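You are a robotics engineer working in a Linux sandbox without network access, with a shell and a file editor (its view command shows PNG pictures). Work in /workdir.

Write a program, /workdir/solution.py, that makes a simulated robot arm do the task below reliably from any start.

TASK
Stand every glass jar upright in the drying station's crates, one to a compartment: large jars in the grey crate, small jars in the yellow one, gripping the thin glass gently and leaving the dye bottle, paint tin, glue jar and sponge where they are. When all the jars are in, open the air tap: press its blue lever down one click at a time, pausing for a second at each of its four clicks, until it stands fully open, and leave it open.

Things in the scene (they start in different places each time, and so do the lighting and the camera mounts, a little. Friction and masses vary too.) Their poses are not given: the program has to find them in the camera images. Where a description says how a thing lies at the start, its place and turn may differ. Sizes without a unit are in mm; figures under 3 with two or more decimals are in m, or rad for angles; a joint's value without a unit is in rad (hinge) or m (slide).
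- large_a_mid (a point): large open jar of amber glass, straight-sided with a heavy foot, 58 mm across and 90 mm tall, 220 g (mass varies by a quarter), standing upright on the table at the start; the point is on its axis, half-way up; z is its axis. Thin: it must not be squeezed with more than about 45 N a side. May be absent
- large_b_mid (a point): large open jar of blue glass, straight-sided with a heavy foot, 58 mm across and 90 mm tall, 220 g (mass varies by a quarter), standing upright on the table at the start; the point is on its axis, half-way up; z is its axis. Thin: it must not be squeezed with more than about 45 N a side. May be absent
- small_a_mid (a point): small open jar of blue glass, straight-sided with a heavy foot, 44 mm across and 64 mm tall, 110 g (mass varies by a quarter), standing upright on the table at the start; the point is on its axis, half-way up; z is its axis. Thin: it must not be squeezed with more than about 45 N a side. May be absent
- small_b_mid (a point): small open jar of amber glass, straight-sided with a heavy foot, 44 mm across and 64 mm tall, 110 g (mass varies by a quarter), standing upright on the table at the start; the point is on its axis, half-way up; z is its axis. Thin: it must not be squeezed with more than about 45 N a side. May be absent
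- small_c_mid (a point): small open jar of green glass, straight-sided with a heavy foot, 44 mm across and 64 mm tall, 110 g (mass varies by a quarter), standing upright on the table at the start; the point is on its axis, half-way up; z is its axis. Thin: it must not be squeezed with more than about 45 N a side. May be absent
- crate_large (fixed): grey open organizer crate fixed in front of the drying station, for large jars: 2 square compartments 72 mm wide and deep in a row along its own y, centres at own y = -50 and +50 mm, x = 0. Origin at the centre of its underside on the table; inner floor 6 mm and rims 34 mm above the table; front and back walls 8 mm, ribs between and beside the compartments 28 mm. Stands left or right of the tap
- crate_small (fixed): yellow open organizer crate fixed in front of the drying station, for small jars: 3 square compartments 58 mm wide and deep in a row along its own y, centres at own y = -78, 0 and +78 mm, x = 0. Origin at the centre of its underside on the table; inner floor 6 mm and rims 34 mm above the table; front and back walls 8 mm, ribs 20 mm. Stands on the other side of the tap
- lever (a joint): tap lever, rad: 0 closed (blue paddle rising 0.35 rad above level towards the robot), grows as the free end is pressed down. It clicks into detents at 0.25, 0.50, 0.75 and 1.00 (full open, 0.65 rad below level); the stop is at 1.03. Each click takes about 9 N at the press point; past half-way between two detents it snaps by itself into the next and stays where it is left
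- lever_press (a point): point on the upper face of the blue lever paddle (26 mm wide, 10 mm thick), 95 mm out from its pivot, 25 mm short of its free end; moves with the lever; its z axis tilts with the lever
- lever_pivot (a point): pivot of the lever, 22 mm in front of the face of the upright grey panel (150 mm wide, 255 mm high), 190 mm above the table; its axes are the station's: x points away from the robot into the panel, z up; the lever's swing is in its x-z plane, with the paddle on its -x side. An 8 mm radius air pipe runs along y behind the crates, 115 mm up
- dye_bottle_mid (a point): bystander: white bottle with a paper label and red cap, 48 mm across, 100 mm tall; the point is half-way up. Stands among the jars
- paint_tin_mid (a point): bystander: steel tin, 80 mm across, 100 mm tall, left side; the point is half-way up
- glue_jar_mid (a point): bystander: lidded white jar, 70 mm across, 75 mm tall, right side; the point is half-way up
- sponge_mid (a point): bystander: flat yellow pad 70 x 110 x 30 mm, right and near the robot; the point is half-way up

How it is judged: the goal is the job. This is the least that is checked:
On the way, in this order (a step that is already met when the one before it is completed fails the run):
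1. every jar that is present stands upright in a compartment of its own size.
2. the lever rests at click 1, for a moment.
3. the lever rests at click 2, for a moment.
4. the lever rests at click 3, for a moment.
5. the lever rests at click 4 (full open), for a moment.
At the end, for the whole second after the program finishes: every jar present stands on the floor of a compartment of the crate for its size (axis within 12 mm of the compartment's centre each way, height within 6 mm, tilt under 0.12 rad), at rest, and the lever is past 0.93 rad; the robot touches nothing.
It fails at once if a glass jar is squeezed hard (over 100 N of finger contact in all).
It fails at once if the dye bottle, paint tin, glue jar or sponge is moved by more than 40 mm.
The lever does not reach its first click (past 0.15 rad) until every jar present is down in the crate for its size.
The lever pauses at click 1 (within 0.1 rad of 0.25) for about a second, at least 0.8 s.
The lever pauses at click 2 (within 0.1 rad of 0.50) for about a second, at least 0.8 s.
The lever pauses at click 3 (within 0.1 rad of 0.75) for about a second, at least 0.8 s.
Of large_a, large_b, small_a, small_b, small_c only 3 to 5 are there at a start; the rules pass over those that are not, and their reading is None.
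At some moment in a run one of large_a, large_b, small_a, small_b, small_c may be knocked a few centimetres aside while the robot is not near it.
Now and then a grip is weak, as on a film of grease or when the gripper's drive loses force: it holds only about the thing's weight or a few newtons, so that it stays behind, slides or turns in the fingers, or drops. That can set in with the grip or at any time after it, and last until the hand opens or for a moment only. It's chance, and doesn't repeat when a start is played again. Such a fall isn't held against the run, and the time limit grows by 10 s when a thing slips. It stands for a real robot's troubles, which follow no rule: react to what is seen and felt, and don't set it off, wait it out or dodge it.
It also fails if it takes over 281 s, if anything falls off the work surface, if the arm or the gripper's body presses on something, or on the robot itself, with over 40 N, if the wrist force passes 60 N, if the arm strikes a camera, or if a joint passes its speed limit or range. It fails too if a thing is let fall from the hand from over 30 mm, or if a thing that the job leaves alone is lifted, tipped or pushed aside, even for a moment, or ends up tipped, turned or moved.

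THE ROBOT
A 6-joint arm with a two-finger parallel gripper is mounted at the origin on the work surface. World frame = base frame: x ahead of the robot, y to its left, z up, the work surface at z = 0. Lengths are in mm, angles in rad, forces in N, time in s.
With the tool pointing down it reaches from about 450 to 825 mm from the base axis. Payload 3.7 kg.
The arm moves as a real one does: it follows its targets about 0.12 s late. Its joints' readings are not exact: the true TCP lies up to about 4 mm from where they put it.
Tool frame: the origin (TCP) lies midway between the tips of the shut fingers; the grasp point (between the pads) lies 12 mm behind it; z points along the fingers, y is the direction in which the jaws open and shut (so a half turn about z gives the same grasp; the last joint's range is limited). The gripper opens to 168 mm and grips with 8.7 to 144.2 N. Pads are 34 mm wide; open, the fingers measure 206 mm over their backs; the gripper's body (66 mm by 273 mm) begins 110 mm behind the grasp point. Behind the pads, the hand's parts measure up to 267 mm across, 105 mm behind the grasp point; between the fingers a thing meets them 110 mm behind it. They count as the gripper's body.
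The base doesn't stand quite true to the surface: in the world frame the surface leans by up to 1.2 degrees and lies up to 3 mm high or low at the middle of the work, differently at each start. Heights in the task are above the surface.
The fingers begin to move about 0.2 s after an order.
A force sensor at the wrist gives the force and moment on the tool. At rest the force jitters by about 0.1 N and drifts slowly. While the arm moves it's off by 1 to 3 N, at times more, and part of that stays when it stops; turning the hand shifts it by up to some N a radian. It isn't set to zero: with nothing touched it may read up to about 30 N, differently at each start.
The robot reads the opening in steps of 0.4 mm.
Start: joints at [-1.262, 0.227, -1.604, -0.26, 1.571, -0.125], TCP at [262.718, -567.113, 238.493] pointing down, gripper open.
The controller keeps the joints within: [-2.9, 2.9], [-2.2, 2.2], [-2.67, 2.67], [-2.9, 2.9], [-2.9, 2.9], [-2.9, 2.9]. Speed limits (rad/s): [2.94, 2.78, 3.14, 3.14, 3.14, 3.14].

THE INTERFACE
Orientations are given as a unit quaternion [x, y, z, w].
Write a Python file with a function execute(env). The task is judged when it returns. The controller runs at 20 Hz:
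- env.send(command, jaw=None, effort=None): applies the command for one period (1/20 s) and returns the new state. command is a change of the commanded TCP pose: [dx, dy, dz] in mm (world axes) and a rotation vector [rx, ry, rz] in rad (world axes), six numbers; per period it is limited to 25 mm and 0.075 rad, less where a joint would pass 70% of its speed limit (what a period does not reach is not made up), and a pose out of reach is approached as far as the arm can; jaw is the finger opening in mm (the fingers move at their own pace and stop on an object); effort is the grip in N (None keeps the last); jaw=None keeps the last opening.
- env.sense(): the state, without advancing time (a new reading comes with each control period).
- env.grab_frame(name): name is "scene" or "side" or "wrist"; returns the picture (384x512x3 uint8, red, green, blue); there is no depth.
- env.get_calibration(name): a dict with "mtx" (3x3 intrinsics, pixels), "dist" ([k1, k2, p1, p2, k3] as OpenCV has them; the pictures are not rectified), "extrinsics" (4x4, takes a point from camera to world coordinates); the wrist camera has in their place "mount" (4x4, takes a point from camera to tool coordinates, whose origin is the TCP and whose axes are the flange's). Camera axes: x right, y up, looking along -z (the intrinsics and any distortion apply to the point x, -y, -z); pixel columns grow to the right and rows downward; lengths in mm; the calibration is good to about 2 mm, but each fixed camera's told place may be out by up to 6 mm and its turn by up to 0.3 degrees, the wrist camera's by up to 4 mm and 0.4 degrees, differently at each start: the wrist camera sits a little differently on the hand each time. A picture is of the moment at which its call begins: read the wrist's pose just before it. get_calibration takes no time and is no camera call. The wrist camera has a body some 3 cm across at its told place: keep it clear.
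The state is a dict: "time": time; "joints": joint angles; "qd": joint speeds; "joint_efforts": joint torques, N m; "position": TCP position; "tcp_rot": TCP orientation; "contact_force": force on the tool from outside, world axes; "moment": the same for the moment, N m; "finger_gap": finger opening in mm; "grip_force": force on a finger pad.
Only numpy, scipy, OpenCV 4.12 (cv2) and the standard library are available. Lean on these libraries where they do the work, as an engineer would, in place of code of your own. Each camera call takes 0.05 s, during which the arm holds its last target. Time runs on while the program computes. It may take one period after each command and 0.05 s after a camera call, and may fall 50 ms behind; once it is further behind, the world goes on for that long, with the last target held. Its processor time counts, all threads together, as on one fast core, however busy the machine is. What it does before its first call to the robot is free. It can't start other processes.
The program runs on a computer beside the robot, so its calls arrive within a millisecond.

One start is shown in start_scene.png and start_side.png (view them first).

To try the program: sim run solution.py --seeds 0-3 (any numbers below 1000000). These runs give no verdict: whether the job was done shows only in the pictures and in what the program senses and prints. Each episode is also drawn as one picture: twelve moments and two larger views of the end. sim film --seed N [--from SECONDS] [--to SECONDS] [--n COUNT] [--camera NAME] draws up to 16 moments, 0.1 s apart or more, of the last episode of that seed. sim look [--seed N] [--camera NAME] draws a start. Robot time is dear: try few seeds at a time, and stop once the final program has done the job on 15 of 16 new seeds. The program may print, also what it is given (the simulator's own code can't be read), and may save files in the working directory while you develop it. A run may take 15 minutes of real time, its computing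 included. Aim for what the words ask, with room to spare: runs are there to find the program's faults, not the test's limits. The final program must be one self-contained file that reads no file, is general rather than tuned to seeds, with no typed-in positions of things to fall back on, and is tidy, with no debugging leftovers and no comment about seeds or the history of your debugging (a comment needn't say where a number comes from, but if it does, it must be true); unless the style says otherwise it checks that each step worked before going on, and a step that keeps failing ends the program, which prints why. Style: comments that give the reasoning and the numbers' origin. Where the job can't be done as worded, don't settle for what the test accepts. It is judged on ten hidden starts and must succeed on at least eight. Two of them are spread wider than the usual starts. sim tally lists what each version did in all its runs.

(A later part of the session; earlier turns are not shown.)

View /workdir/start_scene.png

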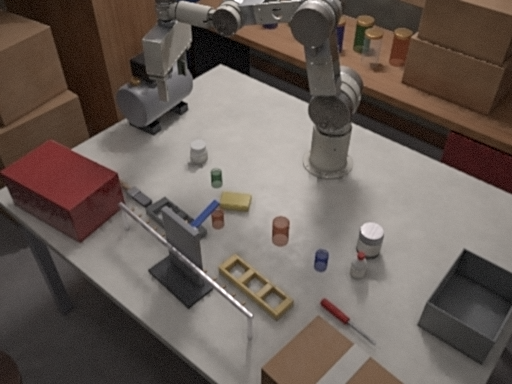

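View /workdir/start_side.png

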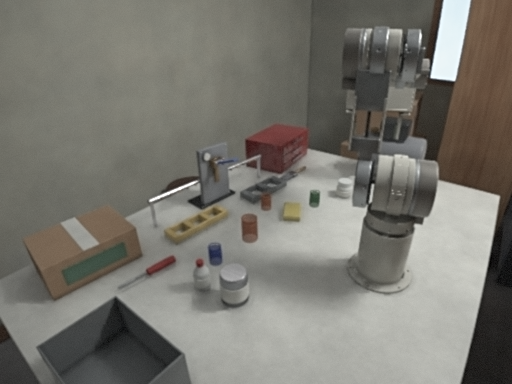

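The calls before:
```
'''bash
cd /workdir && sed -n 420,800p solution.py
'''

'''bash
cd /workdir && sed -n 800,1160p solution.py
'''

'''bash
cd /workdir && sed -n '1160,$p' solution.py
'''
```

```text
        face = apply(self.frame(self.pose), np.vstack([walls, ribs]))
        shifts = box(np.arange(-18, 18.1, 1.5), np.arange(-18, 18.1, 1.5), [0])
        colours = sample(view.rgb, project(view.matrix, face + shifts[:, None]))
        spread = np.abs(colours - np.median(colours, 1, keepdims=True)).mean((1, 2))
        crate = Crate(self.kind, self.pose + shifts[np.argmin(spread)])
        fit([crate], [view], (2, 2))
        return crate

    def compartments(self):
        return apply(self.frame(self.pose), [[0, y, 0] for y in self.kind.centres])[:, :2]


class Lever(Shape):
    """The blue paddle at a given angle: pose (x, y, yaw) of the station at the pivot."""

    tint = "blue"
    corners = box((-PADDLE_LENGTH, 0), (-PADDLE_HALF_WIDTH, PADDLE_HALF_WIDTH),
                  (-PADDLE_HALF_THICK, PADDLE_HALF_THICK))

    def __init__(self, pose, angle=0.0):
        super().__init__(pose)
        self.angle = angle

    def frame(self, pose):
        return planar(*pose) @ paddle_frame(self.angle)

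    def lines(self, matrix):
        # The hub hides the paddle's root, so edges stop 20 mm short of the pivot.
        start, end = super().lines(matrix)
        free = np.minimum(start[:, 0], end[:, 0]) < 0
        return (np.minimum(ends[free], [-20, np.inf, np.inf]) for ends in (start, end))


def fit(shapes, views, reaches, optics=None, guides=None):
    """Move the shapes onto their edges; given the optics, correct those as well.

    Given guides, only the pairs (shape, view) in it count, and their edges are
    taken from its copy of the shape, which already lies on them.
    """
    splits = np.cumsum([len(shape.pose) for shape in shapes])
    guides = guides or {(shape, view): shape for shape in shapes for view in views}
    for reach in reaches:
        matches = [(shapes.index(shape), views.index(view), guide.edges(view, reach))
                   for (shape, view), guide in guides.items()]
        matches = [match for match in matches if len(match[2][0]) > 3]
        if not matches:
            return
        start = np.concatenate([shape.pose for shape in shapes] + ([optics.values] if optics else []))

        def residuals(values):
            *poses, corrections = np.split(values, splits)
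            # A faint pull to the start keeps a half-seen shape from wandering.
            parts = [0.02 * (values - start)]
            if optics:
                optics.correct(corrections)
                # Thousands of edge points share their errors; repeating the expected
                # sizes gives these a fair weight that the robust loss does not cap.
                parts.append(np.tile(0.2 * corrections / Optics.SPREAD, 300))
            frames = [shape.frame(pose) for shape, pose in zip(shapes, poses)]
            matrices = [view.matrix for view in views]
            for i, j, (points, outward, found, _) in matches:
                parts.append(((project(matrices[j] @ frames[i], points) - found) * outward).sum(1))
            return np.concatenate(parts)

        solved = least_squares(residuals, start, loss="soft_l1", f_scale=0.5, x_scale="jac",
                               ftol=1e-4, max_nfev=60 if optics else 15).x
        *poses, corrections = np.split(solved, splits)
        for shape, pose in zip(shapes, poses):
            shape.pose = pose
        if optics:
            optics.correct(corrections)


# ---- Finding things ----------------------------------------------------------
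def find_crate(kind, field, allowed):
    """The best match of the crate's top face; the station faces the robot, roughly."""
    loops = Crate(kind, np.zeros(3)).loops
    best, pose = 0.0, None
    for yaw in np.radians(np.arange(-30, 31, 2.5)):
        turned = [apply(planar(0, 0, yaw), loop) for loop in loops]
        place, score = peak_of(match_outline(field, turned) * allowed)
        if score > best:
            best, pose = score, [*place, yaw]
    if best < 0.2:
        raise Failure(f"the crate for {kind.name} jars is not to be seen")
    return Crate(kind, pose)


def find_lever(views, yaw):
    """The shut paddle is the one blue strip on which the views agree at its height."""
    middle = apply(paddle_frame(0.0), [-PADDLE_LENGTH / 2 - 5, 0, PADDLE_HALF_THICK])
    blue, count = pooled(views, lambda view: view.tint("blue"), [middle[2]])
    strip = np.zeros((61, 61), np.float32)
    corners = apply(planar(0, 0, yaw), rectangle(55, PADDLE_HALF_WIDTH))[:, 1::-1]
    cv2.fillConvexPoly(strip, np.int32(np.rint(corners / CELL + 30)), 1)
    place, score = peak_of(cv2.filter2D(blue * (count > 1.5), -1, strip / strip.sum()))
    if score < 0.5:
        raise Failure("the tap's lever is not to be seen")
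    return Lever([*(place - middle[0] * np.array([np.cos(yaw), np.sin(yaw)])), yaw])


def jars_in(view, allowed, colours=GLASS):
    """The upright jars that one view shows on the allowed map cells.

    Every point of a jar's wall is tinted, which proposes places and sizes; the
    jar's outline must then be found on the tint's edge.
    """
    jars = []
    for colour in colours:
        wall = sum(view.on_map(view.tint(colour) * view.clear, z) for z in (10, 35, 58)) / 3
        for kind in (LARGE, SMALL):
            ring = np.zeros((31, 31), np.float32)
            cv2.circle(ring, (15, 15), round((kind.radius - 2) / CELL), 1)
            score = cv2.filter2D(wall, -1, ring / ring.sum()) * allowed
            for _ in range(3):
                place, value = peak_of(score)
                if value < 0.6:
                    break
                score[distance_from(place) < 2 * kind.radius] = 0
                jar = Jar(kind, colour, place)
                fit([jar], [view], (5, 2))
                if jar.shown_in(view):
                    jars.append(jar)
    return jars


def find_jars(views, allowed):
    """Upright jars by name (no two have the same size and colour).

    Two views must agree on a jar.  One may be knocked aside between views, so
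    the place seen last is the one that counts.
    """
    best = {}
    for view in views:
        for jar in jars_in(view, allowed):
            showing = [i for i, other in enumerate(views) if jar.shown_in(other)]
            rank = (max(showing), len(showing))
            if len(showing) >= 2 and rank > best.get(jar.name, ((-1, 0),))[0]:
                best[jar.name] = rank, jar, [views[i] for i in showing]
    for _, jar, showing in best.values():
        fit([jar], showing, (3, 2))
    return {name: item[1] for name, item in best.items()}


def stands_in(jar, place, views):
    """Is this jar seen upright on the floor of the compartment at this place?

    Its rim must lie over the compartment at the right height.  A jar wedged
    aslant can pass for that, but only through an upright one does the camera
    see in at the mouth and out at the untinted foot.
    """
    kind = jar.kind
    expected = np.array([*place, FLOOR + kind.height])
    mouths = [Mouth(kind, expected + [dx, dy, 0]) for dx in (-4, 0, 4) for dy in (-4, 0, 4)]
    views = [view for view in views if mouths[4].support([view])[1] > 20]
    if len(views) < 2:
        return False
    mouth = max(mouths, key=lambda mouth: mouth.support(views)[0])
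    fit([mouth], views, (2, 1.5))
    standing = Jar(kind, jar.colour, mouth.pose[:2], FLOOR)
    bore = apply(standing.frame(standing.pose), cylinder(kind.radius - 7, kind.height))
    window = []
    for view in views:
        foot, top = (cv2.fillConvexPoly(np.zeros_like(view.clear), np.int32(np.rint(ring)), 1)
                     for ring in np.split(project(view.matrix, bore), 2))
        window.extend(view.tint(jar.colour)[foot * top * view.clear > 0])
    error = np.abs(mouth.pose - expected)
    if DEBUG: print("   mouth", mouth.pose - expected, np.round([mouth.support(views)[0], standing.colour_depth(views, kind.height), len(window), np.mean(window or [9])], 2))
    # It has 7 mm of play each way; on top of the crate it would be 28 mm too high.
    return (error[:2].max() < 11 and error[2] < 12 and mouth.support(views)[0] > 0.7
            and standing.colour_depth(views, kind.height) > 0.05 and len(window) > 20 and np.mean(window) < 0.5)


def find_tumbled(jar, views, allowed, yellow_crate):
    """The pose of a jar that does not stand on the table, or None."""
    kind = jar.kind
    share, count = pooled(views, lambda view: view.tint(jar.colour), (20, 45))
    place, value = peak_of(cv2.GaussianBlur(share * (count > 1.5), (0, 0), 5) * allowed)
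    if value < 0.25:
        return None
    turns = np.radians(np.arange(0, 360, 30))
    starts = [(kind.height / 2 + z, 0, 0) for z in (FLOOR, RIM)]
    starts += [(kind.height / 2 + 10, 0.8, turn) for turn in turns]
    starts += [(kind.radius + z, np.pi / 2, turn) for turn in turns[:6] for z in (0, RIM)]
    trials = [Tumbled(kind, jar.colour, [*place, z, lean * np.cos(turn), lean * np.sin(turn)])
              for z, lean, turn in starts]
    views = sorted(views, key=lambda view: -trials[0].support([view])[1])[:4]
    glass = [view.with_glass_over(yellow_crate, jar.colour) for view in views]
    for trial in trials:
        fit([trial], glass, (10, 5, 2))
    best = max(trials, key=lambda trial: trial.support(glass)[0])
    if DEBUG: print("   tumbled", best.pose, best.support(glass), best.colour_depth(views, 2), best.colour_depth(views, kind.height - 2))
    if best.support(glass)[0] < 0.5:
        return None
    # The outline is the same either way round, but the lip marks the open end.
    lean = np.linalg.norm(best.pose[3:])
    if lean > 1.2 and best.colour_depth(views, 2) > best.colour_depth(views, kind.height - 2):
        best.pose[3:] *= 1 - np.pi / lean
    return best


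def find_can(views, circles, allowed):
    """Where an upright round thing stands, from its circular edges (height, radius)."""
    return peak_of(sum(match_outline(edge_field(views, z), [cylinder(radius, 0)[:32]])
                       for z, radius in circles) * allowed)[0]


def find_dye_bottle(views, allowed):
    """Its cap is the only small red spot 96 mm up, with nothing red around it."""
    red, count = pooled(views, lambda view: view.tint("red"), [96])
    spot = cv2.circle(np.zeros((21, 21), np.float32), (10, 10), 3, 1, -1)
    ring = cv2.circle(np.zeros((21, 21), np.float32), (10, 10), 9, 1, 2)
    return peak_of(cv2.filter2D(red * (count > 1.5), -1, spot / spot.sum() - 2 * ring / ring.sum()) * allowed)[0]


def carve_clutter(views):
    """An upper bound on the height of red, wooden and yellow things (boxes, tools, sponge).

    A column is filled from the table up for as long as nearly all views see
    such a colour there.
    """
    def filled(colours, z):
        share, count = pooled(views, lambda view: sum(map(view.tint, colours)), [z])
        return cv2.morphologyEx(np.uint8((share > 0.7) & (count > 1.5)), cv2.MORPH_OPEN, np.ones((3, 3))) > 0

    heights, standing = np.zeros((len(MAP_X), len(MAP_Y)), np.uint8), True
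    for z in range(10, 200, 15):
        standing = standing & filled(("red", "wood"), z)
        heights[standing] = z + 15
    # Carving leaves a roof over flat things, but the sponge is known to be 30 mm high.
    heights[ndimage.binary_dilation(filled(("yellow",), 15), iterations=3)] = 30
    return heights


def raise_to(heights, outline, height):
    """Enter a convex thing, by points of its outline, into a height map."""
    layer = cv2.fillConvexPoly(np.zeros_like(heights), cv2.convexHull(cell_of(outline)), int(height))
    np.maximum(heights, layer, out=heights)


# ---- Planning ----------------------------------------------------------------
TRAVEL_HEIGHT = 295.0       # the fingertips pass 40 mm over the panel, the tallest thing
NEAREST = 415.0             # to the base; the elbow's limit works out at about 390 mm
WRIST_TURN = 2.5            # yaw from straight out; joint 6 ends at 2.9 and is offset by 0.2
YAWS = np.radians(np.arange(-195, 196, 15))
STRIDE = 4                  # map cells to a planning cell (10 mm)


def hand_parts(gap, jar=None, grip=0.0):
    """Outlines of the hand's parts from above, and how far over the TCP each begins."""
    parts = [(rectangle(PAD_HALF_WIDTH, gap / 2 + FINGER_THICK), 0.0),
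             (rectangle(33, 137), 117.0),                     # the gripper's body
             (box((33, 113), (-22, 22), (0,)), 200.0)]        # the camera and its bracket
    if jar:
        parts.append((cylinder(jar.kind.radius, 0), -grip))
    return parts


def clearances(heights, place, z, parts):
    """For each of YAWS, the hand's sideways room in mm when it is at a place."""
    room = np.where(np.abs(YAWS - bearing_of(place)) < WRIST_TURN, np.inf, -1.0)
    for outline, bottom in parts:
        free = np.uint8(heights < z + bottom - 4)
        distance = cv2.distanceTransform(free, cv2.DIST_L2, 5).clip(0, 100) * CELL
        for i, yaw in enumerate(YAWS):
            covered = np.zeros_like(heights)
            raise_to(covered, apply(planar(*place, yaw), outline), 1)
            room[i] = min(room[i], distance[covered > 0].min())
    return room


def lowest_heights(heights, parts, margin):
    """[yaw, row, column]: the lowest TCP height at which the hand clears everything."""
    coarse = ndimage.maximum_filter(heights, 2)[::2, ::2]
    lowest = []
    for yaw in YAWS:
        layers = []
        for outline, bottom in parts:
            kernel = np.zeros((81, 81), np.uint8)
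            corners = apply(planar(0, 0, yaw), outline)[:, 1::-1] / (2 * CELL) + 40
            cv2.fillConvexPoly(kernel, cv2.convexHull(np.int32(np.rint(corners))), 1)
            kernel = np.uint8(cv2.distanceTransform(1 - kernel, cv2.DIST_L2, 5) * 2 * CELL <= margin)
            layers.append(cv2.dilate(coarse, kernel)[::STRIDE // 2, ::STRIDE // 2] + np.float32(10 - bottom))
        lowest.append(np.max(layers, 0))
    return np.array(lowest)


def along(lowest, path):
    """A table from lowest_heights() read along a path; between two yaws the higher value counts."""
    column, row = np.rint(cell_of(path) / STRIDE).astype(int).T
    yaw = np.round((path[:, 3] - YAWS[0]) / (YAWS[1] - YAWS[0]), 1)
    return np.maximum(*(lowest[whole(yaw).astype(int), row, column] for whole in (np.floor, np.ceil)))


def plan_carry(heights, parts, level, start, start_room, goal, goal_room, yaw_now):
    """Hand poses from above `start` to above `goal`, at `level` wherever that is free.

    The search over (yaw, x, y) goes round things in preference to over them, so
    that glass is never high up or above something else, and it also chooses the
    yaw at both ends, by the room there.
    """
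    lowest = np.maximum(lowest_heights(heights, parts, 10), level)
    roomy = np.maximum(lowest_heights(heights, parts, 30), level)
    over_something = cv2.dilate(heights, cv2.getStructuringElement(cv2.MORPH_ELLIPSE, (25, 25)))[::STRIDE, ::STRIDE] > 0
    weight = 1 + (lowest - level) / 2 + 1.5 * (roomy > level) + 2 * over_something
    yaw, x, y = np.meshgrid(YAWS, MAP_X[::STRIDE], MAP_Y[::STRIDE], indexing="ij")
    radii = [np.hypot(*end) for end in (start, goal)]
    usable = ((np.hypot(x, y) > min(NEAREST, min(radii) - 10)) & (np.hypot(x, y) < max(radii) + 60)
              & (y > min(start[1], goal[1]) - 200) & (y < max(start[1], goal[1]) + 200)
              & (np.abs(yaw - np.arctan2(y, x)) < WRIST_TURN + 0.1))
    count = usable.sum()
    node = np.full(usable.shape, -1)
    node[usable] = np.arange(count)
    padded, weight = np.pad(node, 1, constant_values=-1), weight[usable]
    links = []
    for move in itertools.product((-1, 0, 1), repeat=3):
        if move > (0, 0, 0):
            there = np.roll(padded, move, (0, 1, 2))[1:-1, 1:-1, 1:-1][usable]
            here = np.flatnonzero(there >= 0)
            length = np.linalg.norm(np.multiply(move, (20, 10, 10)))      # 15 degrees count as 20 mm
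            links.append((here, there[here], length * (weight[here] + weight[there[here]]) / 2))
    for terminal, place, room, turning in ((count, start, start_room, 75 * np.abs(YAWS - yaw_now)),
                                           (count + 1, goal, goal_room, 0 * YAWS)):
        column, row = np.rint(cell_of(place) / STRIDE).astype(int)
        good = (room >= min(12, room.max())) & (node[:, row, column] >= 0)
        # Each mm of room short of 30 is worth a detour; the offset keeps the
        # search from using a terminal as a short cut.
        links.append((np.full(good.sum(), terminal), node[good, row, column],
                      1e5 + 40 * np.maximum(30 - room[good], 0) + turning[good]))
    here, there, cost = map(np.concatenate, zip(*links))
    graph = sparse.csr_matrix((cost, (here, there)), (count + 2,) * 2)
    _, onward = dijkstra(graph, False, count + 1, return_predecessors=True)
    route = [onward[count]]
    while 0 <= onward[route[-1]] < count:
        route.append(onward[route[-1]])
    if route[0] < 0:
        raise Failure("there is no way from the jar to its crate")
    path = np.c_[x[usable], y[usable], np.zeros(count), yaw[usable], np.zeros(count)][route + route[-1:]]
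    path[0, :2], path[-1, :2] = start, goal
    # Round the corners off, then take the height from the rounded path.
    path = ndimage.gaussian_filter1d(np.pad(path.repeat(2, 0), ((8, 8), (0, 0)), "edge"), 2, axis=0)
    needed = np.maximum(along(lowest_heights(heights, parts, 5), path), level)
    path[:, 2] = ndimage.uniform_filter1d(ndimage.maximum_filter1d(needed, 11), 7)
    return path


def in_reach(poses):
    """Can the arm take all these hand poses, well clear of its limits and of itself?

    The link lengths were fitted to joint and TCP readings.
    """
    axes = hand_axes(poses).as_matrix()
    wrist = poses[:, :3] - 313.4 * axes[:, :, 2]
    turn = np.arctan2(wrist[:, 1], wrist[:, 0]) - np.arcsin(78 / np.hypot(*wrist.T[:2]).clip(78))
    out = np.c_[np.cos(turn), np.sin(turn), 0 * turn]
    link = np.cross(axes[:, :, 2], np.cross([0, 0, 1], out))
    sine = np.linalg.norm(link, axis=1)                # of joint 5, singular at 0
    link /= sine[:, None]
    joint4 = wrist - 230.2 * link - [0, 0, 309.6]      # from the shoulder
    ahead = (joint4 * out).sum(1)
    span = np.hypot(ahead, joint4[:, 2])               # the elbow allows 155 to 660
    return bool(np.all((span > 168) & (span < 630) & (ahead > np.where(joint4[:, 2] < 60, 140, 60))
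                       & (sine > 0.45) & ((link * axes[:, :, 0]).sum(1) > np.cos(2.7))))


def through(*poses):
    """Poses about 15 mm or 0.1 rad apart, in straight lines through the given ones."""
    legs = [np.linspace(a, b, 2 + int(np.max(np.abs(np.subtract(b, a)) / [15, 15, 15, 0.1, 0.1])))
            for a, b in zip(poses, poses[1:])]
    return np.vstack(legs)


class Space:
    """Distances to the obstacles in three dimensions, for moves with a tilted hand."""

    SIZE = 2 * CELL

    def __init__(self, heights, overhang):
        solid = ndimage.maximum_filter(heights, 2)[::2, ::2, None] > np.arange(0, 320, self.SIZE) + 1
        self.origin = np.array([MAP_X[0], MAP_Y[0], 0])
        solid[self.index(overhang, solid.shape)] = True
```

```text
        solid[self.index(overhang, solid.shape)] = True
        self.distance = ndimage.distance_transform_edt(~solid, self.SIZE)

    def index(self, points, shape):
        cells = np.rint((points.reshape(-1, 3) - self.origin) / self.SIZE).astype(int)
        return tuple(cells.clip(0, np.array(shape) - 1).T)

    def room(self, poses, points):
        """The least distance of points on the tool from anything, over all the poses.

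        The table's height is known better than the rest, so nearness to it counts less.
        """
        points = points @ hand_axes(poses).as_matrix().transpose(0, 2, 1) + poses[:, None, :3]
        return min(self.distance[self.index(points, self.distance.shape)].min() - self.SIZE / 2,
                   4 * (points[..., 2].min() - 2))


def hand_skin(gap):
    """Points on the hand in the tool's frame; the far ends were measured in pictures."""
    fingers = [skin((-PAD_HALF_WIDTH, PAD_HALF_WIDTH), side * (gap / 2 + np.array([0, FINGER_THICK])), (0, -117), 12)
               for side in (-1, 1)]
    return np.vstack(fingers + [skin((-33, 33), (-137, 137), (-117, -245), 14),      # body
                                skin((78, 114), (-23, 13), (-203, -239), 12),        # camera
                                skin((-45, 45), (-45, 45), (-245, -360), 23)])       # wrist


def plan_restand(space, jar, spots, upright):
    """How to stand a jar on one of the spots, with the hand tilted as need be.

    The jaws close across the jar's lean, so tilting the hand by that lean sets
    it upright.  If `upright` is false, a lying jar is only laid down again across
    the arm's reach, where the wrist can tilt furthest.  Returns the paths in to
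    the jar, across and out again, or None.
    """
    frame, kind = jar.frame(jar.pose), jar.kind
    axis = frame[:3, 2]
    lean = np.arccos(axis[2].clip(-1, 1))
    # A jar leaning in a compartment is taken near its mouth, to keep the fingers off the crate.
    hold = (0.85 if 0.08 < lean < 1.2 else 0.67) * kind.height
    open_hand, shut_hand = hand_skin(kind.opening), hand_skin(2 * kind.radius)

    def pose_at(point, yaw, tilt):
        # The jar's axis crosses the pads 6 mm behind the fingertips.
        return np.r_[point + hand_axes([0, 0, 0, yaw, tilt]).apply([0, 0, 6]), yaw, tilt]

    def way_in(pose):
        """The roomiest way down from travel height that ends along the fingers."""
        options = [(-np.inf, None)]
        for run in (60, 120, 180):
            back = np.r_[pose[:3] - hand_axes(pose).apply([0, 0, run]), pose[3:]]
            path = through([*back[:2], TRAVEL_HEIGHT, back[3], 0], [*back[:2], TRAVEL_HEIGHT, *back[3:]], back, pose)
            if in_reach(path):
                options.append((space.room(path, open_hand), path))
        return max(options, key=lambda option: option[0])

    sides = ([(yaw, 0.0) for yaw in YAWS] if lean < 0.08 else
             [(bearing_of(axis) + half * np.pi, upright * lean * (-1) ** half) for half in range(-2, 3)])
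    grips = []
    for (yaw, swing), tilt in itertools.product(sides, np.radians(np.arange(-60, 61, 7.5))):
        pick = pose_at(apply(frame, [0, 0, hold]), yaw, tilt)
        if (abs(tilt + swing) < 1.06 and abs(yaw - bearing_of(pick)) < 2.9
                and in_reach(pick[None]) and space.room(pick[None], open_hand) > 2):
            room, path = way_in(pick)
            grips.append((min(room, 20) - 10 * max(abs(tilt), abs(tilt + swing)), room, path, swing))
    grips.sort(key=lambda grip: -grip[0])

    for wanted in (12, 7, 2):
        for _, _, approach, swing in [grip for grip in grips if grip[1] >= wanted][:8]:
            pick = approach[-1]
            glass = hand_axes(pick).inv().apply(jar.body()[::2] - pick[:3])
            # The jar may start against something; it must only get no closer.
            slack = min(space.room(pick[None] + [0, 0, 12, 0, 0], glass), wanted)
            for spot, turn in itertools.product(spots, sorted(np.arange(-3, 3.1, 0.5), key=abs)):
                if not upright and abs(np.cos(pick[3] + turn - bearing_of(spot))) > 0.3:
                    continue
                put = pose_at([*spot, hold if upright else kind.radius], pick[3] + turn, pick[4] + swing)
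                if not in_reach(put[None]) or space.room(put[None], open_hand) < wanted:
                    continue
                for lift in (12, 50, 115):
                    top = max(pick[2], put[2]) + lift
                    across = through([*pick[:2], top, *pick[3:]], [*put[:2], top, *put[3:]])
                    whole = np.vstack([through(pick, across[0]), across, through(across[-1], put)])
                    if (in_reach(whole) and space.room(across, glass) >= max(slack, 0)
                            and space.room(whole, shut_hand) >= wanted):
                        room, retreat = way_in(put)
                        if room >= wanted:
                            return approach, across, retreat[::-1]
                        break
    return None


# ---- The arm -----------------------------------------------------------------
TURN_SPEED, TILT_SPEED = 1.1, 0.5       # rad/s; these keep the joints under 70 % of their limits
BLEND = 9       # periods to speed up or slow down: one swing of the arm's sway, which cancels it


class Arm:
    """Smooth, force-guarded moves in the table's frame."""

    def __init__(self, env):
        self.env, self.optics = env, Optics(env.get_calibration("wrist"))
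        self.state = env.sense()
        self.height_error = 0.0       # how much higher things are to the touch than to the camera
        self.target = self.tool()
        self.pose = np.array([*self.target[:3, 3], bearing_of(self.target[:, 0]), 0.0])

    @property
    def force(self):
        return self.state["contact_force"]

    def tool(self):
        return rigid(self.state["position"], Rotation.from_quat(self.state["tcp_rot"]))

    def position(self):
        """Where the TCP is now; it trails the commanded pose."""
        return apply(np.linalg.inv(self.optics.table), self.state["position"]) - [0, 0, self.height_error]

    def step(self, pose, **grip):
        self.pose = np.array(pose, float)
        goal = self.optics.table @ rigid(self.pose[:3] + [0, 0, self.height_error], hand_axes(pose))
        turn = Rotation.from_matrix(goal[:3, :3] @ self.target[:3, :3].T).as_rotvec()
        self.state = self.env.send(np.r_[goal[:3, 3] - self.target[:3, 3], turn], **grip)
        self.target = goal

    def wait(self, seconds):
        for _ in range(round(seconds / PERIOD)):
            self.step(self.pose)

    def settle(self):
        """Wait for rest, and make up for any part of a move that the controller dropped."""
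        speeds = []
        while len(speeds) < 3 or (max(speeds[-3:]) > 0.015 and len(speeds) < 20):
            self.step(self.pose)
            speeds.append(np.abs(self.state["qd"]).max())
        error = np.abs(self.tool() - self.target)
        if error[:3, 3].max() > 4 or error[:3, :3].max() > 0.02:
            if DEBUG: print("   resync", error[:3, 3])
            self.target = self.tool()
            self.wait(0.5)

    def follow(self, path, speed, limit=25.0, stop=None):
        """Run through the poses.  Returns False if it stopped short, because the
        wrist force changed by over `limit` N or because stop() said so."""
        path = np.vstack([self.pose, path])
        rates = [speed, speed, speed, TURN_SPEED, TILT_SPEED]
        times = np.r_[0, np.cumsum(np.linalg.norm(np.diff(path, axis=0) / rates, axis=1) + 1e-9)]
        count = int(times[-1] / PERIOD) + 1
        start = self.force
        for share in np.convolve(np.ones(count), np.ones(BLEND)).cumsum() / (count * BLEND):
            self.step([np.interp(share * times[-1], times, column) for column in path.T])
            if np.linalg.norm(self.force - start) > limit:
                # The target has run on ahead of the hand: take it back at once.
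                self.step([*self.position(), *self.pose[3:]])
                return False
            if stop and stop():
                return False
        return True

    def move_to_height(self, z, speed=250.0, limit=25.0):
        return self.follow([[*self.pose[:2], z, *self.pose[3:]]], speed, limit)

    def rise(self, z=TRAVEL_HEIGHT):
        """Straight up, which is free wherever the planner let the hand go down."""
        if self.pose[2] < z - 1 and not self.move_to_height(z, 300.0, limit=35.0):
            raise Failure("the hand caught on something on its way up")

    def travel(self, x, y, yaw):
        """Go up and over everything, in an arc about the base so as to stay in reach."""
        self.rise()
        radius = np.linspace(np.hypot(*self.pose[:2]), np.hypot(x, y), 20)
        bearing = np.linspace(bearing_of(self.pose), bearing_of((x, y)), 20)
        path = np.linspace([0, 0, TRAVEL_HEIGHT, *self.pose[3:]], [0, 0, TRAVEL_HEIGHT, yaw, 0], 20)
        path[:, 0], path[:, 1] = radius * np.cos(bearing), radius * np.sin(bearing)
        if not self.follow(path, 400.0):
            raise Failure("the hand met something where nothing should be")

    def feel_down(self, z, speed):
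        """Creep down towards z; returns the height of a touch, or None.

        4 N is above the sensor's error at these speeds.
        """
        return None if self.move_to_height(z, speed, limit=4.0) else self.pose[2]

    def jaws(self, gap, effort=None, wait=True):
        """Order an opening and, if told to, wait until the fingers have stopped."""
        self.step(self.pose, jaw=gap, effort=effort)
        gaps = []
        while wait and len(gaps) < 80 and (len(gaps) < 9 or np.ptp(gaps[-4:]) > 0.5):
            self.step(self.pose)
            gaps.append(self.state["finger_gap"])

    def snap(self):
        self.state = self.env.sense()
        return View(self.optics, self.env.grab_frame("wrist"), self.tool(), self.state["finger_gap"])

    def look(self):
        self.settle()
        return self.snap()


# A third of what the glass takes.  It still carries a large jar several times
# over, and lets a jar slide in the fingers long before the wrist is overloaded.
GRIP_FORCE = 15.0


class Grip:
    """Closes the fingers on a jar, and tells from then on whether it stays put in them."""

    def __init__(self, arm, jar, past_station):
        self.arm, self.past_station, self.width = arm, past_station, 2 * jar.kind.radius
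        arm.jaws(0.0, GRIP_FORCE)
        self.world_to_tool = np.linalg.inv(arm.tool())
        self.expected, self.jar = jar.pose[:2], copy.deepcopy(jar)
        self.measured, self.slipped, self.periods = False, False, 0

    @property
    def empty(self):
        return self.arm.state["finger_gap"] < self.width - 8

    @property
    def offset(self):
        """How far an upright jar's axis is from the TCP along the pads; the jaws centre it the other way."""
        return apply(self.world_to_tool @ self.arm.optics.table, [*self.jar.pose, self.jar.kind.height / 2])[0]

    def feel(self):
        """True while the fingers have stayed at the jar's width and kept up their force."""
        state = self.arm.state
        self.slipped |= abs(state["finger_gap"] - self.width) > 4 or state["grip_force"] < 0.6 * GRIP_FORCE
        return not self.slipped

    def check(self):
        """True while all is well.  The camera rides on the hand, so a firmly
        held jar keeps its outline in the picture; a slide of 5 mm or so loses it."""
        if not self.feel():
            return False
        view = self.past_station(self.arm.snap())
        view.world_to_tool = self.world_to_tool       # as if the hand had not moved
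        if self.jar.support([view])[1] < 12:
            return True                               # the lever is in the way
        if not self.measured:
            fit([self.jar], [view], (5, 2))
            self.measured, self.jar.tint = True, None     # over the yellow crate the glass changes hue
        support = self.jar.support([view])[0]
        if DEBUG and support < 0.85: print("   held", self.arm.state["time"], self.jar.support([view]), self.arm.state["finger_gap"], self.arm.state["grip_force"])
        # Firm holds scored 0.89 or more in recorded pictures, and slides 0.68 or less.
        # A tumbled jar's pose is known less well, and it shifts as the jaws close.
        least, play = (0.3, 15) if isinstance(self.jar, Tumbled) else (0.75, 7)
        self.slipped = support < least or np.linalg.norm(self.jar.pose[:2] - self.expected) > play
        return not self.slipped

    def watch(self):
        """For every period of a move: feels the fingers, and looks four times a second."""
        self.periods += 1
        return self.check() if self.periods % 4 == 0 else self.feel()


# ---- The job -----------------------------------------------------------------
LEAST_ROOM = 8.0            # round the hand for a grip from above; twice the error of the map
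CARRY_HEIGHT = RIM + 13     # of a jar's foot: just over the crates
# The fingertips take the top 30 mm of a jar.  They then clear the crate's rim,
# and they pass over a jar that has dropped out instead of dragging it.
GRIP_DEPTH = 30.0
TRIES = 6                   # at one jar


class Job:
    def __init__(self, env):
        self.arm = Arm(env)
        self.loose, self.placed = {}, {}      # jars by name, where they were last known
        self.fresh = set()                    # names of those seen since the last grip

    def say(self, text):
        print(f"{self.arm.state['time']:6.1f} s  {text}")

    # -- The survey

    def sweep(self, radius, degrees):
        views = []
        for bearing in np.radians(degrees):
            self.arm.travel(radius * np.cos(bearing), radius * np.sin(bearing), bearing)
            views.append(self.arm.look())
        return views

    def survey(self):
        """Find everything, and calibrate the camera and the table's height."""
        arm = self.arm
        views = self.sweep(670, range(-55, 56, 22)) + self.sweep(520, range(57, -58, -19))
        field = edge_field(views, RIM)
        small = find_crate(SMALL, field, True)
        large = find_crate(LARGE, field, distance_from(small.pose) > 250)
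        self.crates = {SMALL: small, LARGE: large}
        self.lever = find_lever(views, small.pose[2])
        self.calibrate(views)
        self.open_table = ((cv2.dilate(self.map_station(overhang=False), np.ones((9, 9))) == 0)
                           & (distance_from((0, 0)) < 850))
        self.loose = find_jars([self.past_station(view) for view in views], self.open_table)

        # Seen with the hand turned both ways and from near, the crates tell an
        # error of the mount apart from an error of their own places.
        for crate in sorted((small, large), key=lambda crate: crate.pose[1]):
            side = np.sign(crate.pose[1] - self.lever.pose[1])
            arm.travel(*crate.pose[:2], crate.pose[2] + side * np.radians(105))
            for height in (TRAVEL_HEIGHT, 170):
                arm.move_to_height(height)
                views.append(arm.look())
        if self.calibrate(views) > 3 or self.lever.support(views)[0] < 0.4:
            raise Failure("the views do not agree on where the crates and the lever are")
        self.bystanders = self.map_bystanders([self.past_station(view) for view in views])
        self.touch(crate)
        self.say("found: " + ", ".join(self.loose))

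    def calibrate(self, views):
        """Fit the optics and all known things to the views; returns their typical disagreement in mm."""
        crates, optics = list(self.crates.values()), self.arm.optics

        def sightings():
            seen = {(crate, view): crate.as_seen_in(view) for crate in crates for view in views
                    if crate.support([view])[1] > 170}
            return {(crate, view): guide for (crate, view), guide in seen.items() if guide.support([view])[0] > 0.8}

        guides = sightings()
        for _ in range(3):
            fit(crates, views, (2, 2), optics, guides)
            fit([self.lever, *self.loose.values()], views, (8, 4))
            fit([*crates, self.lever, *self.loose.values()], views, (3, 2, 2), optics)
            guides = sightings()
            errors = [np.linalg.norm((guide.pose - crate.pose)[:2]) for (crate, _), guide in guides.items()]
            if DEBUG: print("   calibration", len(errors), np.sort(errors)[-4:])
            if errors and np.percentile(errors, 85) < 1.5:
                break
        return np.median(errors or [np.inf])

    def touch(self, crate):
        """The camera cannot tell how far the fingertips reach, so feel for a crate's rib."""
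        arm = self.arm
        arm.jaws(0.0, GRIP_FORCE)
        rib = np.mean(sorted(crate.compartments(), key=lambda place: abs(place[1]))[-2:], 0)      # the outermost
        arm.follow([[*rib, 120, *arm.pose[3:]], [*rib, RIM + 11, *arm.pose[3:]]], 150.0, limit=8.0)
        arm.settle()
        touch = arm.feel_down(RIM - 12, 4.0)      # slowly: the contact stiffens by 30 N a mm
        if touch is None:
            raise Failure("the crate's rim is not at the height at which it was seen")
        arm.height_error = touch - RIM
        arm.pose[2] = RIM
        arm.move_to_height(RIM + 5, limit=np.inf)
        self.withdraw()

    def map_station(self, overhang=True):
        """The station's height map, with or without the parts that a jar can stand under."""
        heights = np.zeros((len(MAP_X), len(MAP_Y)), np.uint8)
        for xs, ys, (_, top) in (PANEL, PIPE, VALVE, PADDLE) if overhang else (PANEL, PIPE):
            raise_to(heights, apply(planar(*self.lever.pose), box(xs, ys, (0,))), top)
        for crate in self.crates.values():
            raise_to(heights, apply(planar(*crate.pose), crate.loops[0]), RIM)
        return heights

    def map_bystanders(self, views):
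        station = self.map_station()
        heights = carve_clutter(views) * (cv2.dilate(station, np.ones((13, 13))) == 0)
        taken = np.maximum(station, heights)
        for jar in self.loose.values():
```

```text
        for jar in self.loose.values():
            raise_to(taken, jar.body(), 1)
        bottle = find_dye_bottle(views, self.open_table)
        allowed = (ndimage.distance_transform_edt(taken == 0, CELL) > 25) & (distance_from(bottle) > 55)
        # Lids and bases as (height, radius); the lids were measured in the pictures.
        tin = find_can(views, ((100, 35), (5, 39)), allowed & (MAP_Y > 0))
        glue = find_can(views, ((75, 29), (5, 33)), allowed & (MAP_Y < 0))
        for place, radius, height in ((bottle, 24, 100), (tin, 40, 100), (glue, 35, 75)):
            heights[distance_from(place) < radius + 3] = height + 3
        return heights

    def obstacles(self, but, overhang=True):
        """The height map of everything except one jar."""
        heights = np.maximum(self.map_station(overhang), self.bystanders)
        for jar in self.others(but):
            raise_to(heights, jar.body(), jar.body()[:, 2].max())
        return heights

    def past_station(self, view):
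        """The view without the paddle, which is blue like the glass, and without the panel."""
        paddle = apply(self.lever.frame(self.lever.pose), skin((-124, 0), (-16, 16), (-8, 8), 20))
        panel = apply(planar(*self.lever.pose), skin((0, 45), (-78, 78), (0, 258), 45))
        return view.without(paddle).without(panel)

    # -- Keeping track of the jars

    def others(self, jar):
        return [other for other in [*self.loose.values(), *self.placed.values()] if other.name != jar.name]

    def compartments(self, jar):
        """Those open to a jar, furthest from the tap first, as the hand has most room there."""
        empty = [place for place in self.crates[jar.kind].compartments()
                 if all(np.linalg.norm(place - other.pose[:2]) > 45 for other in self.others(jar))]
        if not empty:
            raise Failure(f"no compartment is free for the {jar.name}")
        return sorted(empty, key=lambda place: -np.linalg.norm(place - self.lever.pose[:2]))

    def look_over(self, place):
        """Look down on a place, and follow any jar in view that has been knocked aside."""
        place = place * np.clip(np.hypot(*place), 450, 780) / np.hypot(*place)
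        turn = np.clip(self.arm.pose[3] - bearing_of(self.arm.pose), -1.3, 1.3)      # turning back takes time
        self.arm.travel(*place, bearing_of(place) + turn)
        view = self.past_station(self.arm.look())
        for name, jar in self.loose.items():
            if name in self.fresh or not jar.support([view])[1]:
                continue
            near = self.open_table & (distance_from(jar.pose) < 150)
            for match in jars_in(view, near, [jar.colour]):
                if match.name == name:
                    moved = np.linalg.norm(match.pose - jar.pose[:2])
                    if moved > 10:
                        self.say(f"the {name} is {moved:.0f} mm from where it was")
                    self.loose[name] = match
                    self.fresh.add(name)
        return view

    def locate(self, name):
        """Where and how a jar stands now; None if that is in a compartment of its size."""
        place, views = self.loose[name].pose[:2], []
        self.fresh.discard(name)
        # From the sides the camera sees under the lever and behind its neighbours.
        for offset in ((0, 0), (-30, 130), (-30, -130), (90, 0)):
            views.append(self.look_over(place + offset))
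            if name in self.fresh:
                return self.loose[name]
        jar = self.loose[name]
        for compartment in self.compartments(jar):
            if stands_in(jar, compartment, views):
                self.count_in(jar, compartment)
                return None
        for anywhere in (False, True):
            if anywhere:
                views = [self.past_station(view) for view in self.sweep(580, range(-60, 61, 15))]
            found = find_jars(views, self.open_table).get(name)
            if not found:
                for other in self.others(jar):
                    views = [view.without(other.body()) for view in views]
                allowed = (self.bystanders <= 40) & (anywhere | (distance_from(place) < 250))
                found = find_tumbled(jar, views, allowed, self.crates[SMALL])
            if found:
                self.loose[name] = found
                return found
        raise Failure(f"the {name} is nowhere to be seen")

    def count_in(self, jar, compartment):
        self.placed[jar.name] = Jar(jar.kind, jar.colour, compartment, FLOOR)
        del self.loose[jar.name]
        self.say(f"the {jar.name} stands in its crate")

    def all_in(self):
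        """A last look round.  Any jar that is not where it should be becomes loose again."""
        degrees = np.sign(self.arm.pose[1] + 1e-6) * np.linspace(45, -45, 7)
        views = [self.past_station(view) for view in self.sweep(570, degrees)]
        self.loose = find_jars(views, self.open_table)
        for name, jar in list(self.placed.items()):
            if name in self.loose or not stands_in(jar, jar.pose, views):
                self.loose.setdefault(name, Jar(jar.kind, jar.colour, jar.pose))
                del self.placed[name]
        return not self.loose

    # -- Moving the jars

    def withdraw(self):
        """Rise clear of the jars and the clutter, then open wide so that the camera can see."""
        self.arm.rise(180)
        self.arm.jaws(FULL_GAP, wait=False)

    def room_from_above(self, jar):
        """For each of YAWS, the room round the open hand when it grips this jar from above."""
        if isinstance(jar, Tumbled):
            return np.zeros(len(YAWS))
        return clearances(self.obstacles(jar), jar.pose, jar.foot + jar.kind.height - GRIP_DEPTH,
                          hand_parts(jar.kind.opening))

    def transfer(self, jar):
        """One try at taking an upright jar to a compartment; returns what went wrong, if anything."""
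        arm, kind = self.arm, jar.kind
        height, opening = kind.height - GRIP_DEPTH, kind.opening
        goal, heights = self.compartments(jar)[0], self.obstacles(jar)
        arm.jaws(opening, wait=False)
        path = plan_carry(heights, hand_parts(2 * kind.radius, jar, height), CARRY_HEIGHT + height,
                          jar.pose, self.room_from_above(jar),
                          goal, self.room_from_above(Jar(kind, jar.colour, goal, FLOOR)), arm.pose[3])
        if DEBUG: print("   plan", jar.name, jar.pose, path[[0, -1], 3], np.interp(path[0, 3], YAWS, self.room_from_above(jar)), path[:, 2].max() - height)
        arm.travel(*jar.pose, path[0, 3])
        arm.move_to_height(135)
        view = self.past_station(arm.look())
        fit([jar], [view], (4, 2))
        if jar.support([view])[0] < 0.5:
            return f"the {jar.name} is no longer under the hand"
        if not arm.follow([[*jar.pose, z, *arm.pose[3:]] for z in (120, height)], 110.0, limit=8.0):
            return f"the fingers met something beside the {jar.name}"
        arm.settle()

        # A short first lift shows whether the jar comes along, before it has far to fall.
        grip = Grip(arm, jar, self.past_station)
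        if grip.check():
            arm.move_to_height(height + 14, 70.0)
            arm.settle()
        if not grip.check():
            self.set_down(grip, height)
            return f"the {jar.name} did not come up firmly"

        if not self.carry(grip, path, heights):
            self.loose[jar.name] = Jar(kind, jar.colour, arm.pose[:2])
            self.set_down(grip, height)
            return f"the {jar.name} slipped or met something on the way"

        self.loose[jar.name] = Jar(kind, jar.colour, goal)
        self.insert(grip, goal, height)
        arm.jaws(opening)
        self.withdraw()
        views = [arm.look()]
        arm.rise()
        views.append(arm.look())
        if not stands_in(jar, goal, [self.past_station(view) for view in views]):
            return f"the {jar.name} is not seen standing in its compartment"
        return self.count_in(jar, goal)

    def carry(self, grip, path, heights):
        """Take the held jar along the path, watching it.

        After a slip it stops at the first place where the jar can be put down,
        and returns False; if there is none before the crate, it goes on.
        """
        arm, kind = self.arm, grip.jar.kind
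        low = kind.height - GRIP_DEPTH - 5
        landing = along(lowest_heights(heights, hand_parts(kind.opening, grip.jar, low), 8), path) <= low + 10
        landing |= np.linalg.norm((path - path[0]) * [1, 1, 0, 100, 0], axis=1) < 2      # where it came from

        def here():
            return np.argmin(np.linalg.norm((path - arm.pose) * [1, 1, 0, 100, 0], axis=1))

        def give_up():
            return not grip.watch() and (grip.empty or landing[here()])

        # A jar that has slid down would strike the crate, so the hand halts
        # at the last landing place for another look.
        gate = np.flatnonzero(landing)[-1]
        for leg, speed, limit in (([[*arm.pose[:2], *path[0, 2:]]], 100.0, 25.0),
                                  (path[:gate + 1], 150.0, 10.0), (path[gate:], 110.0, 10.0)):
            if not arm.follow(leg, speed, limit, stop=give_up):
                if not (grip.empty or landing[here()]):      # a bump: back to the last landing place
                    arm.follow(path[np.flatnonzero(landing[:here()])[-1]:here()][::-1], 80.0)
                return False
            arm.settle()
            grip.check()
            if give_up():
                return False
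        return True

    def lower(self, height):
        """Lower the held jar until its foot is felt, which is expected at this TCP height."""
        arm = self.arm
        if arm.pose[2] < height + 9 or arm.move_to_height(height + 8, 55.0, limit=6.0):
            arm.feel_down(height - 5, 10.0)
        if DEBUG: print("   lowered", arm.pose[2] - height)
        return arm.pose[2] - height

    def set_down(self, grip, height):
        if not grip.empty:
            self.lower(height)
            self.arm.jaws(grip.jar.kind.opening)

    def insert(self, grip, goal, height):
        """Lower the jar to the compartment's floor."""
        arm, above = self.arm, self.arm.pose.copy()
        if DEBUG: print("   offset", grip.offset)
        aim = goal - grip.offset * np.array([np.cos(above[3]), np.sin(above[3])])
        for nudge in ((0, 0), (4, 4), (-4, -4), (4, -4), (-4, 4)):
            if arm.pose[2] < above[2] or np.linalg.norm(aim + nudge - above[:2]) > 1:
                arm.follow([[*arm.pose[:2], *above[2:]], [*(aim + nudge), *above[2:]]], 60.0)
            # A jar that has slid down in the fingers meets the floor early.  One
            # that is still firm and stops this high is on the rim: try beside it.
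            if self.lower(FLOOR + height) < 14 or not grip.check():
                return
        raise Failure(f"the {grip.jar.name} does not go into its compartment")

    def free_spots(self, jar):
        """Places near a jar where it could stand with good room for a grip from above."""
        heights, radius = self.obstacles(jar), distance_from((0, 0))
        good = ((ndimage.distance_transform_edt(heights == 0, CELL) > jar.kind.radius + 20)
                & (ndimage.distance_transform_edt(heights < 140, CELL) > 55)
                & (radius > NEAREST) & (radius < 720) & (MAP_X[:, None] < self.lever.pose[0] - 60))
        spots, distance = [], np.where(good, distance_from(jar.pose), np.inf)
        while len(spots) < 16 and np.isfinite(distance).any():
            spot = peak_of(-distance)[0]
            distance[distance_from(spot) < 20 + 3 * len(spots)] = np.inf
            if self.room_from_above(Jar(jar.kind, jar.colour, spot)).max() > LEAST_ROOM + 6:
                spots.append(spot)
        return spots

    def way_to_restand(self, jar):
        space = Space(self.obstacles(jar, overhang=False), np.vstack([
            apply(self.lever.frame(self.lever.pose), skin(*zip(*Lever.corners[[0, -1]]), 3)),
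            apply(planar(*self.lever.pose), skin(*VALVE, 4))]))
        spots = self.free_spots(jar)
        plan = plan_restand(space, jar, spots, upright=True)
        if not plan and abs(jar.frame(jar.pose)[2, 2]) < 0.3:
            plan = plan_restand(space, jar, spots, upright=False)
        return plan

    def restand(self, jar, plan):
        """One try at standing a jar where it can be gripped from above; returns what went wrong."""
        arm, kind, opening = self.arm, jar.kind, jar.kind.opening
        approach, across, retreat = plan
        if DEBUG: print("   restand", jar.pose, approach[-1], across[0], retreat[0])
        arm.jaws(opening, wait=False)
        arm.travel(*approach[0, :2], approach[0, 3])
        if not self.enter(approach):
            return f"the fingers met something beside the {jar.name}"
        grip = Grip(arm, jar, self.past_station)
        if grip.check():
            arm.move_to_height(arm.pose[2] + 12, 50.0)
            arm.settle()
        if not grip.check():
            self.set_down(grip, approach[-1, 2])
            arm.follow(approach[::-1], 150.0)
            return f"the {jar.name} did not come up firmly"
        if not arm.follow(across, 90.0, limit=15.0):
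            raise Failure(f"the {jar.name} met something while being moved clear")
        arm.settle()
        self.set_down(grip, retreat[0, 2])
        self.loose[jar.name] = Jar(kind, jar.colour, retreat[0, :2])
        arm.follow(retreat, 150.0)
        return self.say(f"moved the {jar.name} to free table")

    def enter(self, path):
        """Follow a way in; on meeting anything, go back out by the same way."""
        near = np.argmax(np.linalg.norm(path[:, :3] - path[-1, :3], axis=1) < 70)
        if self.arm.follow(path[:near], 180.0, limit=12.0) and self.arm.follow(path[near:], 70.0, limit=8.0):
            self.arm.settle()
            return True
        here = np.argmin(np.linalg.norm((path - self.arm.pose) * [1, 1, 1, 100, 100], axis=1))
        self.arm.follow(path[max(here - 1, 0)::-1], 150.0)
        return False

    def attempt(self, name):
        """Look for a jar and take it one step nearer its crate; False if it cannot be got at."""
        # The jars that it has to pass may have been knocked, so they get a look too.
        jar = self.loose[name]
        self.fresh.clear()
        low, high = sorted((jar.pose[1], self.compartments(jar)[0][1]))
        for other in list(self.loose.values()):
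            if (other.name not in self.fresh and low - 80 < other.pose[1] < high + 80
                    and np.linalg.norm(other.pose[:2] - jar.pose[:2]) > 160):
                self.look_over(other.pose[:2])
        jar = self.locate(name)
        if not jar:
            return True
        room = self.room_from_above(jar).max()
        plan = self.way_to_restand(jar) if room < LEAST_ROOM else None
        if not plan and room < LEAST_ROOM / 2:
            self.say(f"there is no room to grip the {name}")
            return False
        trouble = self.restand(jar, plan) if plan else self.transfer(jar)
        if trouble:
            self.say(trouble)
        self.withdraw()
        return True

    def crate_jars(self):
        tries, blocked, begun = Counter(), Counter(), None

        def turn(jar):
            # A jar once touched is seen through, as it may now be in the way.  Of
            # the rest, those near their crate clear the way, and awkward ones wait.
            return (jar.name != begun, blocked[jar.name], self.room_from_above(jar).max() < LEAST_ROOM,
                    np.linalg.norm(jar.pose[:2] - self.crates[jar.kind].pose[:2]))

        while self.loose or not self.all_in():
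            name = min(self.loose.values(), key=turn).name
            if tries[name] == TRIES:
                raise Failure(f"the {name} is not in its crate after {TRIES} tries")
            tries[name] += 1
            begun = name if self.attempt(name) else None
            blocked[name] += not begun
        if len(self.placed) < 3:
            raise Failure("there should be at least three jars, and fewer were found")

    # -- The tap

    def on_paddle(self, angle):
        """The hand pose at which the shut fingertips touch the lever at this angle.

        They are centred on the press point and bear with whichever edge is
        uphill.  That edge follows the lever's arc, so nothing has to slide.
        """
        edge = PAD_HALF_WIDTH * np.sign(PADDLE_RISE - angle)
        tip = apply(paddle_frame(angle), [2 - PRESS_RADIUS - edge, 0, PADDLE_HALF_THICK]) + [edge, 0, 0]
        return [*apply(planar(*self.lever.pose), tip), self.lever.pose[2], 0.0]

    def lever_angle(self):
        """Look at the lever from both sides; the paddle's outline gives its angle."""
        views = []
        for side in sorted((-110, 110), key=lambda side: abs(side - self.arm.pose[1])):
            self.arm.travel(*apply(planar(*self.lever.pose), [-125, side, 0])[:2], self.lever.pose[2])
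            views.append(self.arm.look())
        angles = np.arange(-0.1, 1.2, 0.0125)
        scores = np.array([Lever(self.lever.pose, angle).support(views)[0] for angle in angles])
        if DEBUG: print("   lever", angles[scores > scores.max() - 0.02], scores.max())
        return angles[scores > scores.max() - 0.02].mean()

    def click(self, angle, rest):
        """Press on to the detent at this angle; `rest` is the wrist's reading in free air."""
        arm, felt = self.arm, [0.0]

        def clicked():
            """The lever pushed back, and then gave way."""
            peak = int(np.argmax(felt))
            return felt[peak] > 5 and min(felt[peak:]) < 0.5 * felt[peak]

        def feel():
            felt.append(np.linalg.norm(arm.force - rest))

        # The lever is heavily damped: 40 mm/s took 35 N.  It also snaps in
        # sluggishly, so it is followed nearly all the way to the detent.
        stroke = np.linspace(angle - 0.25, angle - 0.025, 10)
        arm.follow([self.on_paddle(part) for part in stroke], 12.0, limit=35.0, stop=feel)
        if not clicked():
            arm.follow([self.on_paddle(angle + 0.04)], 8.0, limit=35.0, stop=lambda: feel() or clicked())
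        if DEBUG: print("   click", round(max(felt)), round(felt[-1]))
        if not clicked():
            raise Failure(f"the lever did not click at {angle:.2f} rad")

    def open_tap(self):
        arm = self.arm
        for _ in range(3):
            angle = self.lever_angle()
            if angle > 0.93:
                return self.say(f"the tap is fully open ({angle:.2f} rad)")
            clicks = [click for click in CLICKS if click > angle + 0.125] or CLICKS[-1:]
            start = np.add(self.on_paddle(clicks[0] - 0.25), [0, 0, 8, 0, 0])
            arm.travel(*start[:2], start[3])
            arm.jaws(0.0, GRIP_FORCE)
            if not arm.follow([start], 80.0, limit=8.0):
                raise Failure("the fingers met the lever higher up than it was seen")
            arm.settle()
            rest = arm.force
            for click in clicks:
                self.click(click, rest)
                self.say(f"lever at click {CLICKS.index(click) + 1}")
                arm.wait(1.0)
            arm.rise()
            arm.jaws(FULL_GAP, wait=False)
        raise Failure("the lever does not stay fully open")

    def run(self):
        self.survey()
        self.crate_jars()
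        self.open_tap()


def execute(env):
    job = Job(env)
    try:
        job.run()
    except Failure as reason:
        job.say(f"stopped: {reason}")

DEBUG = False
```

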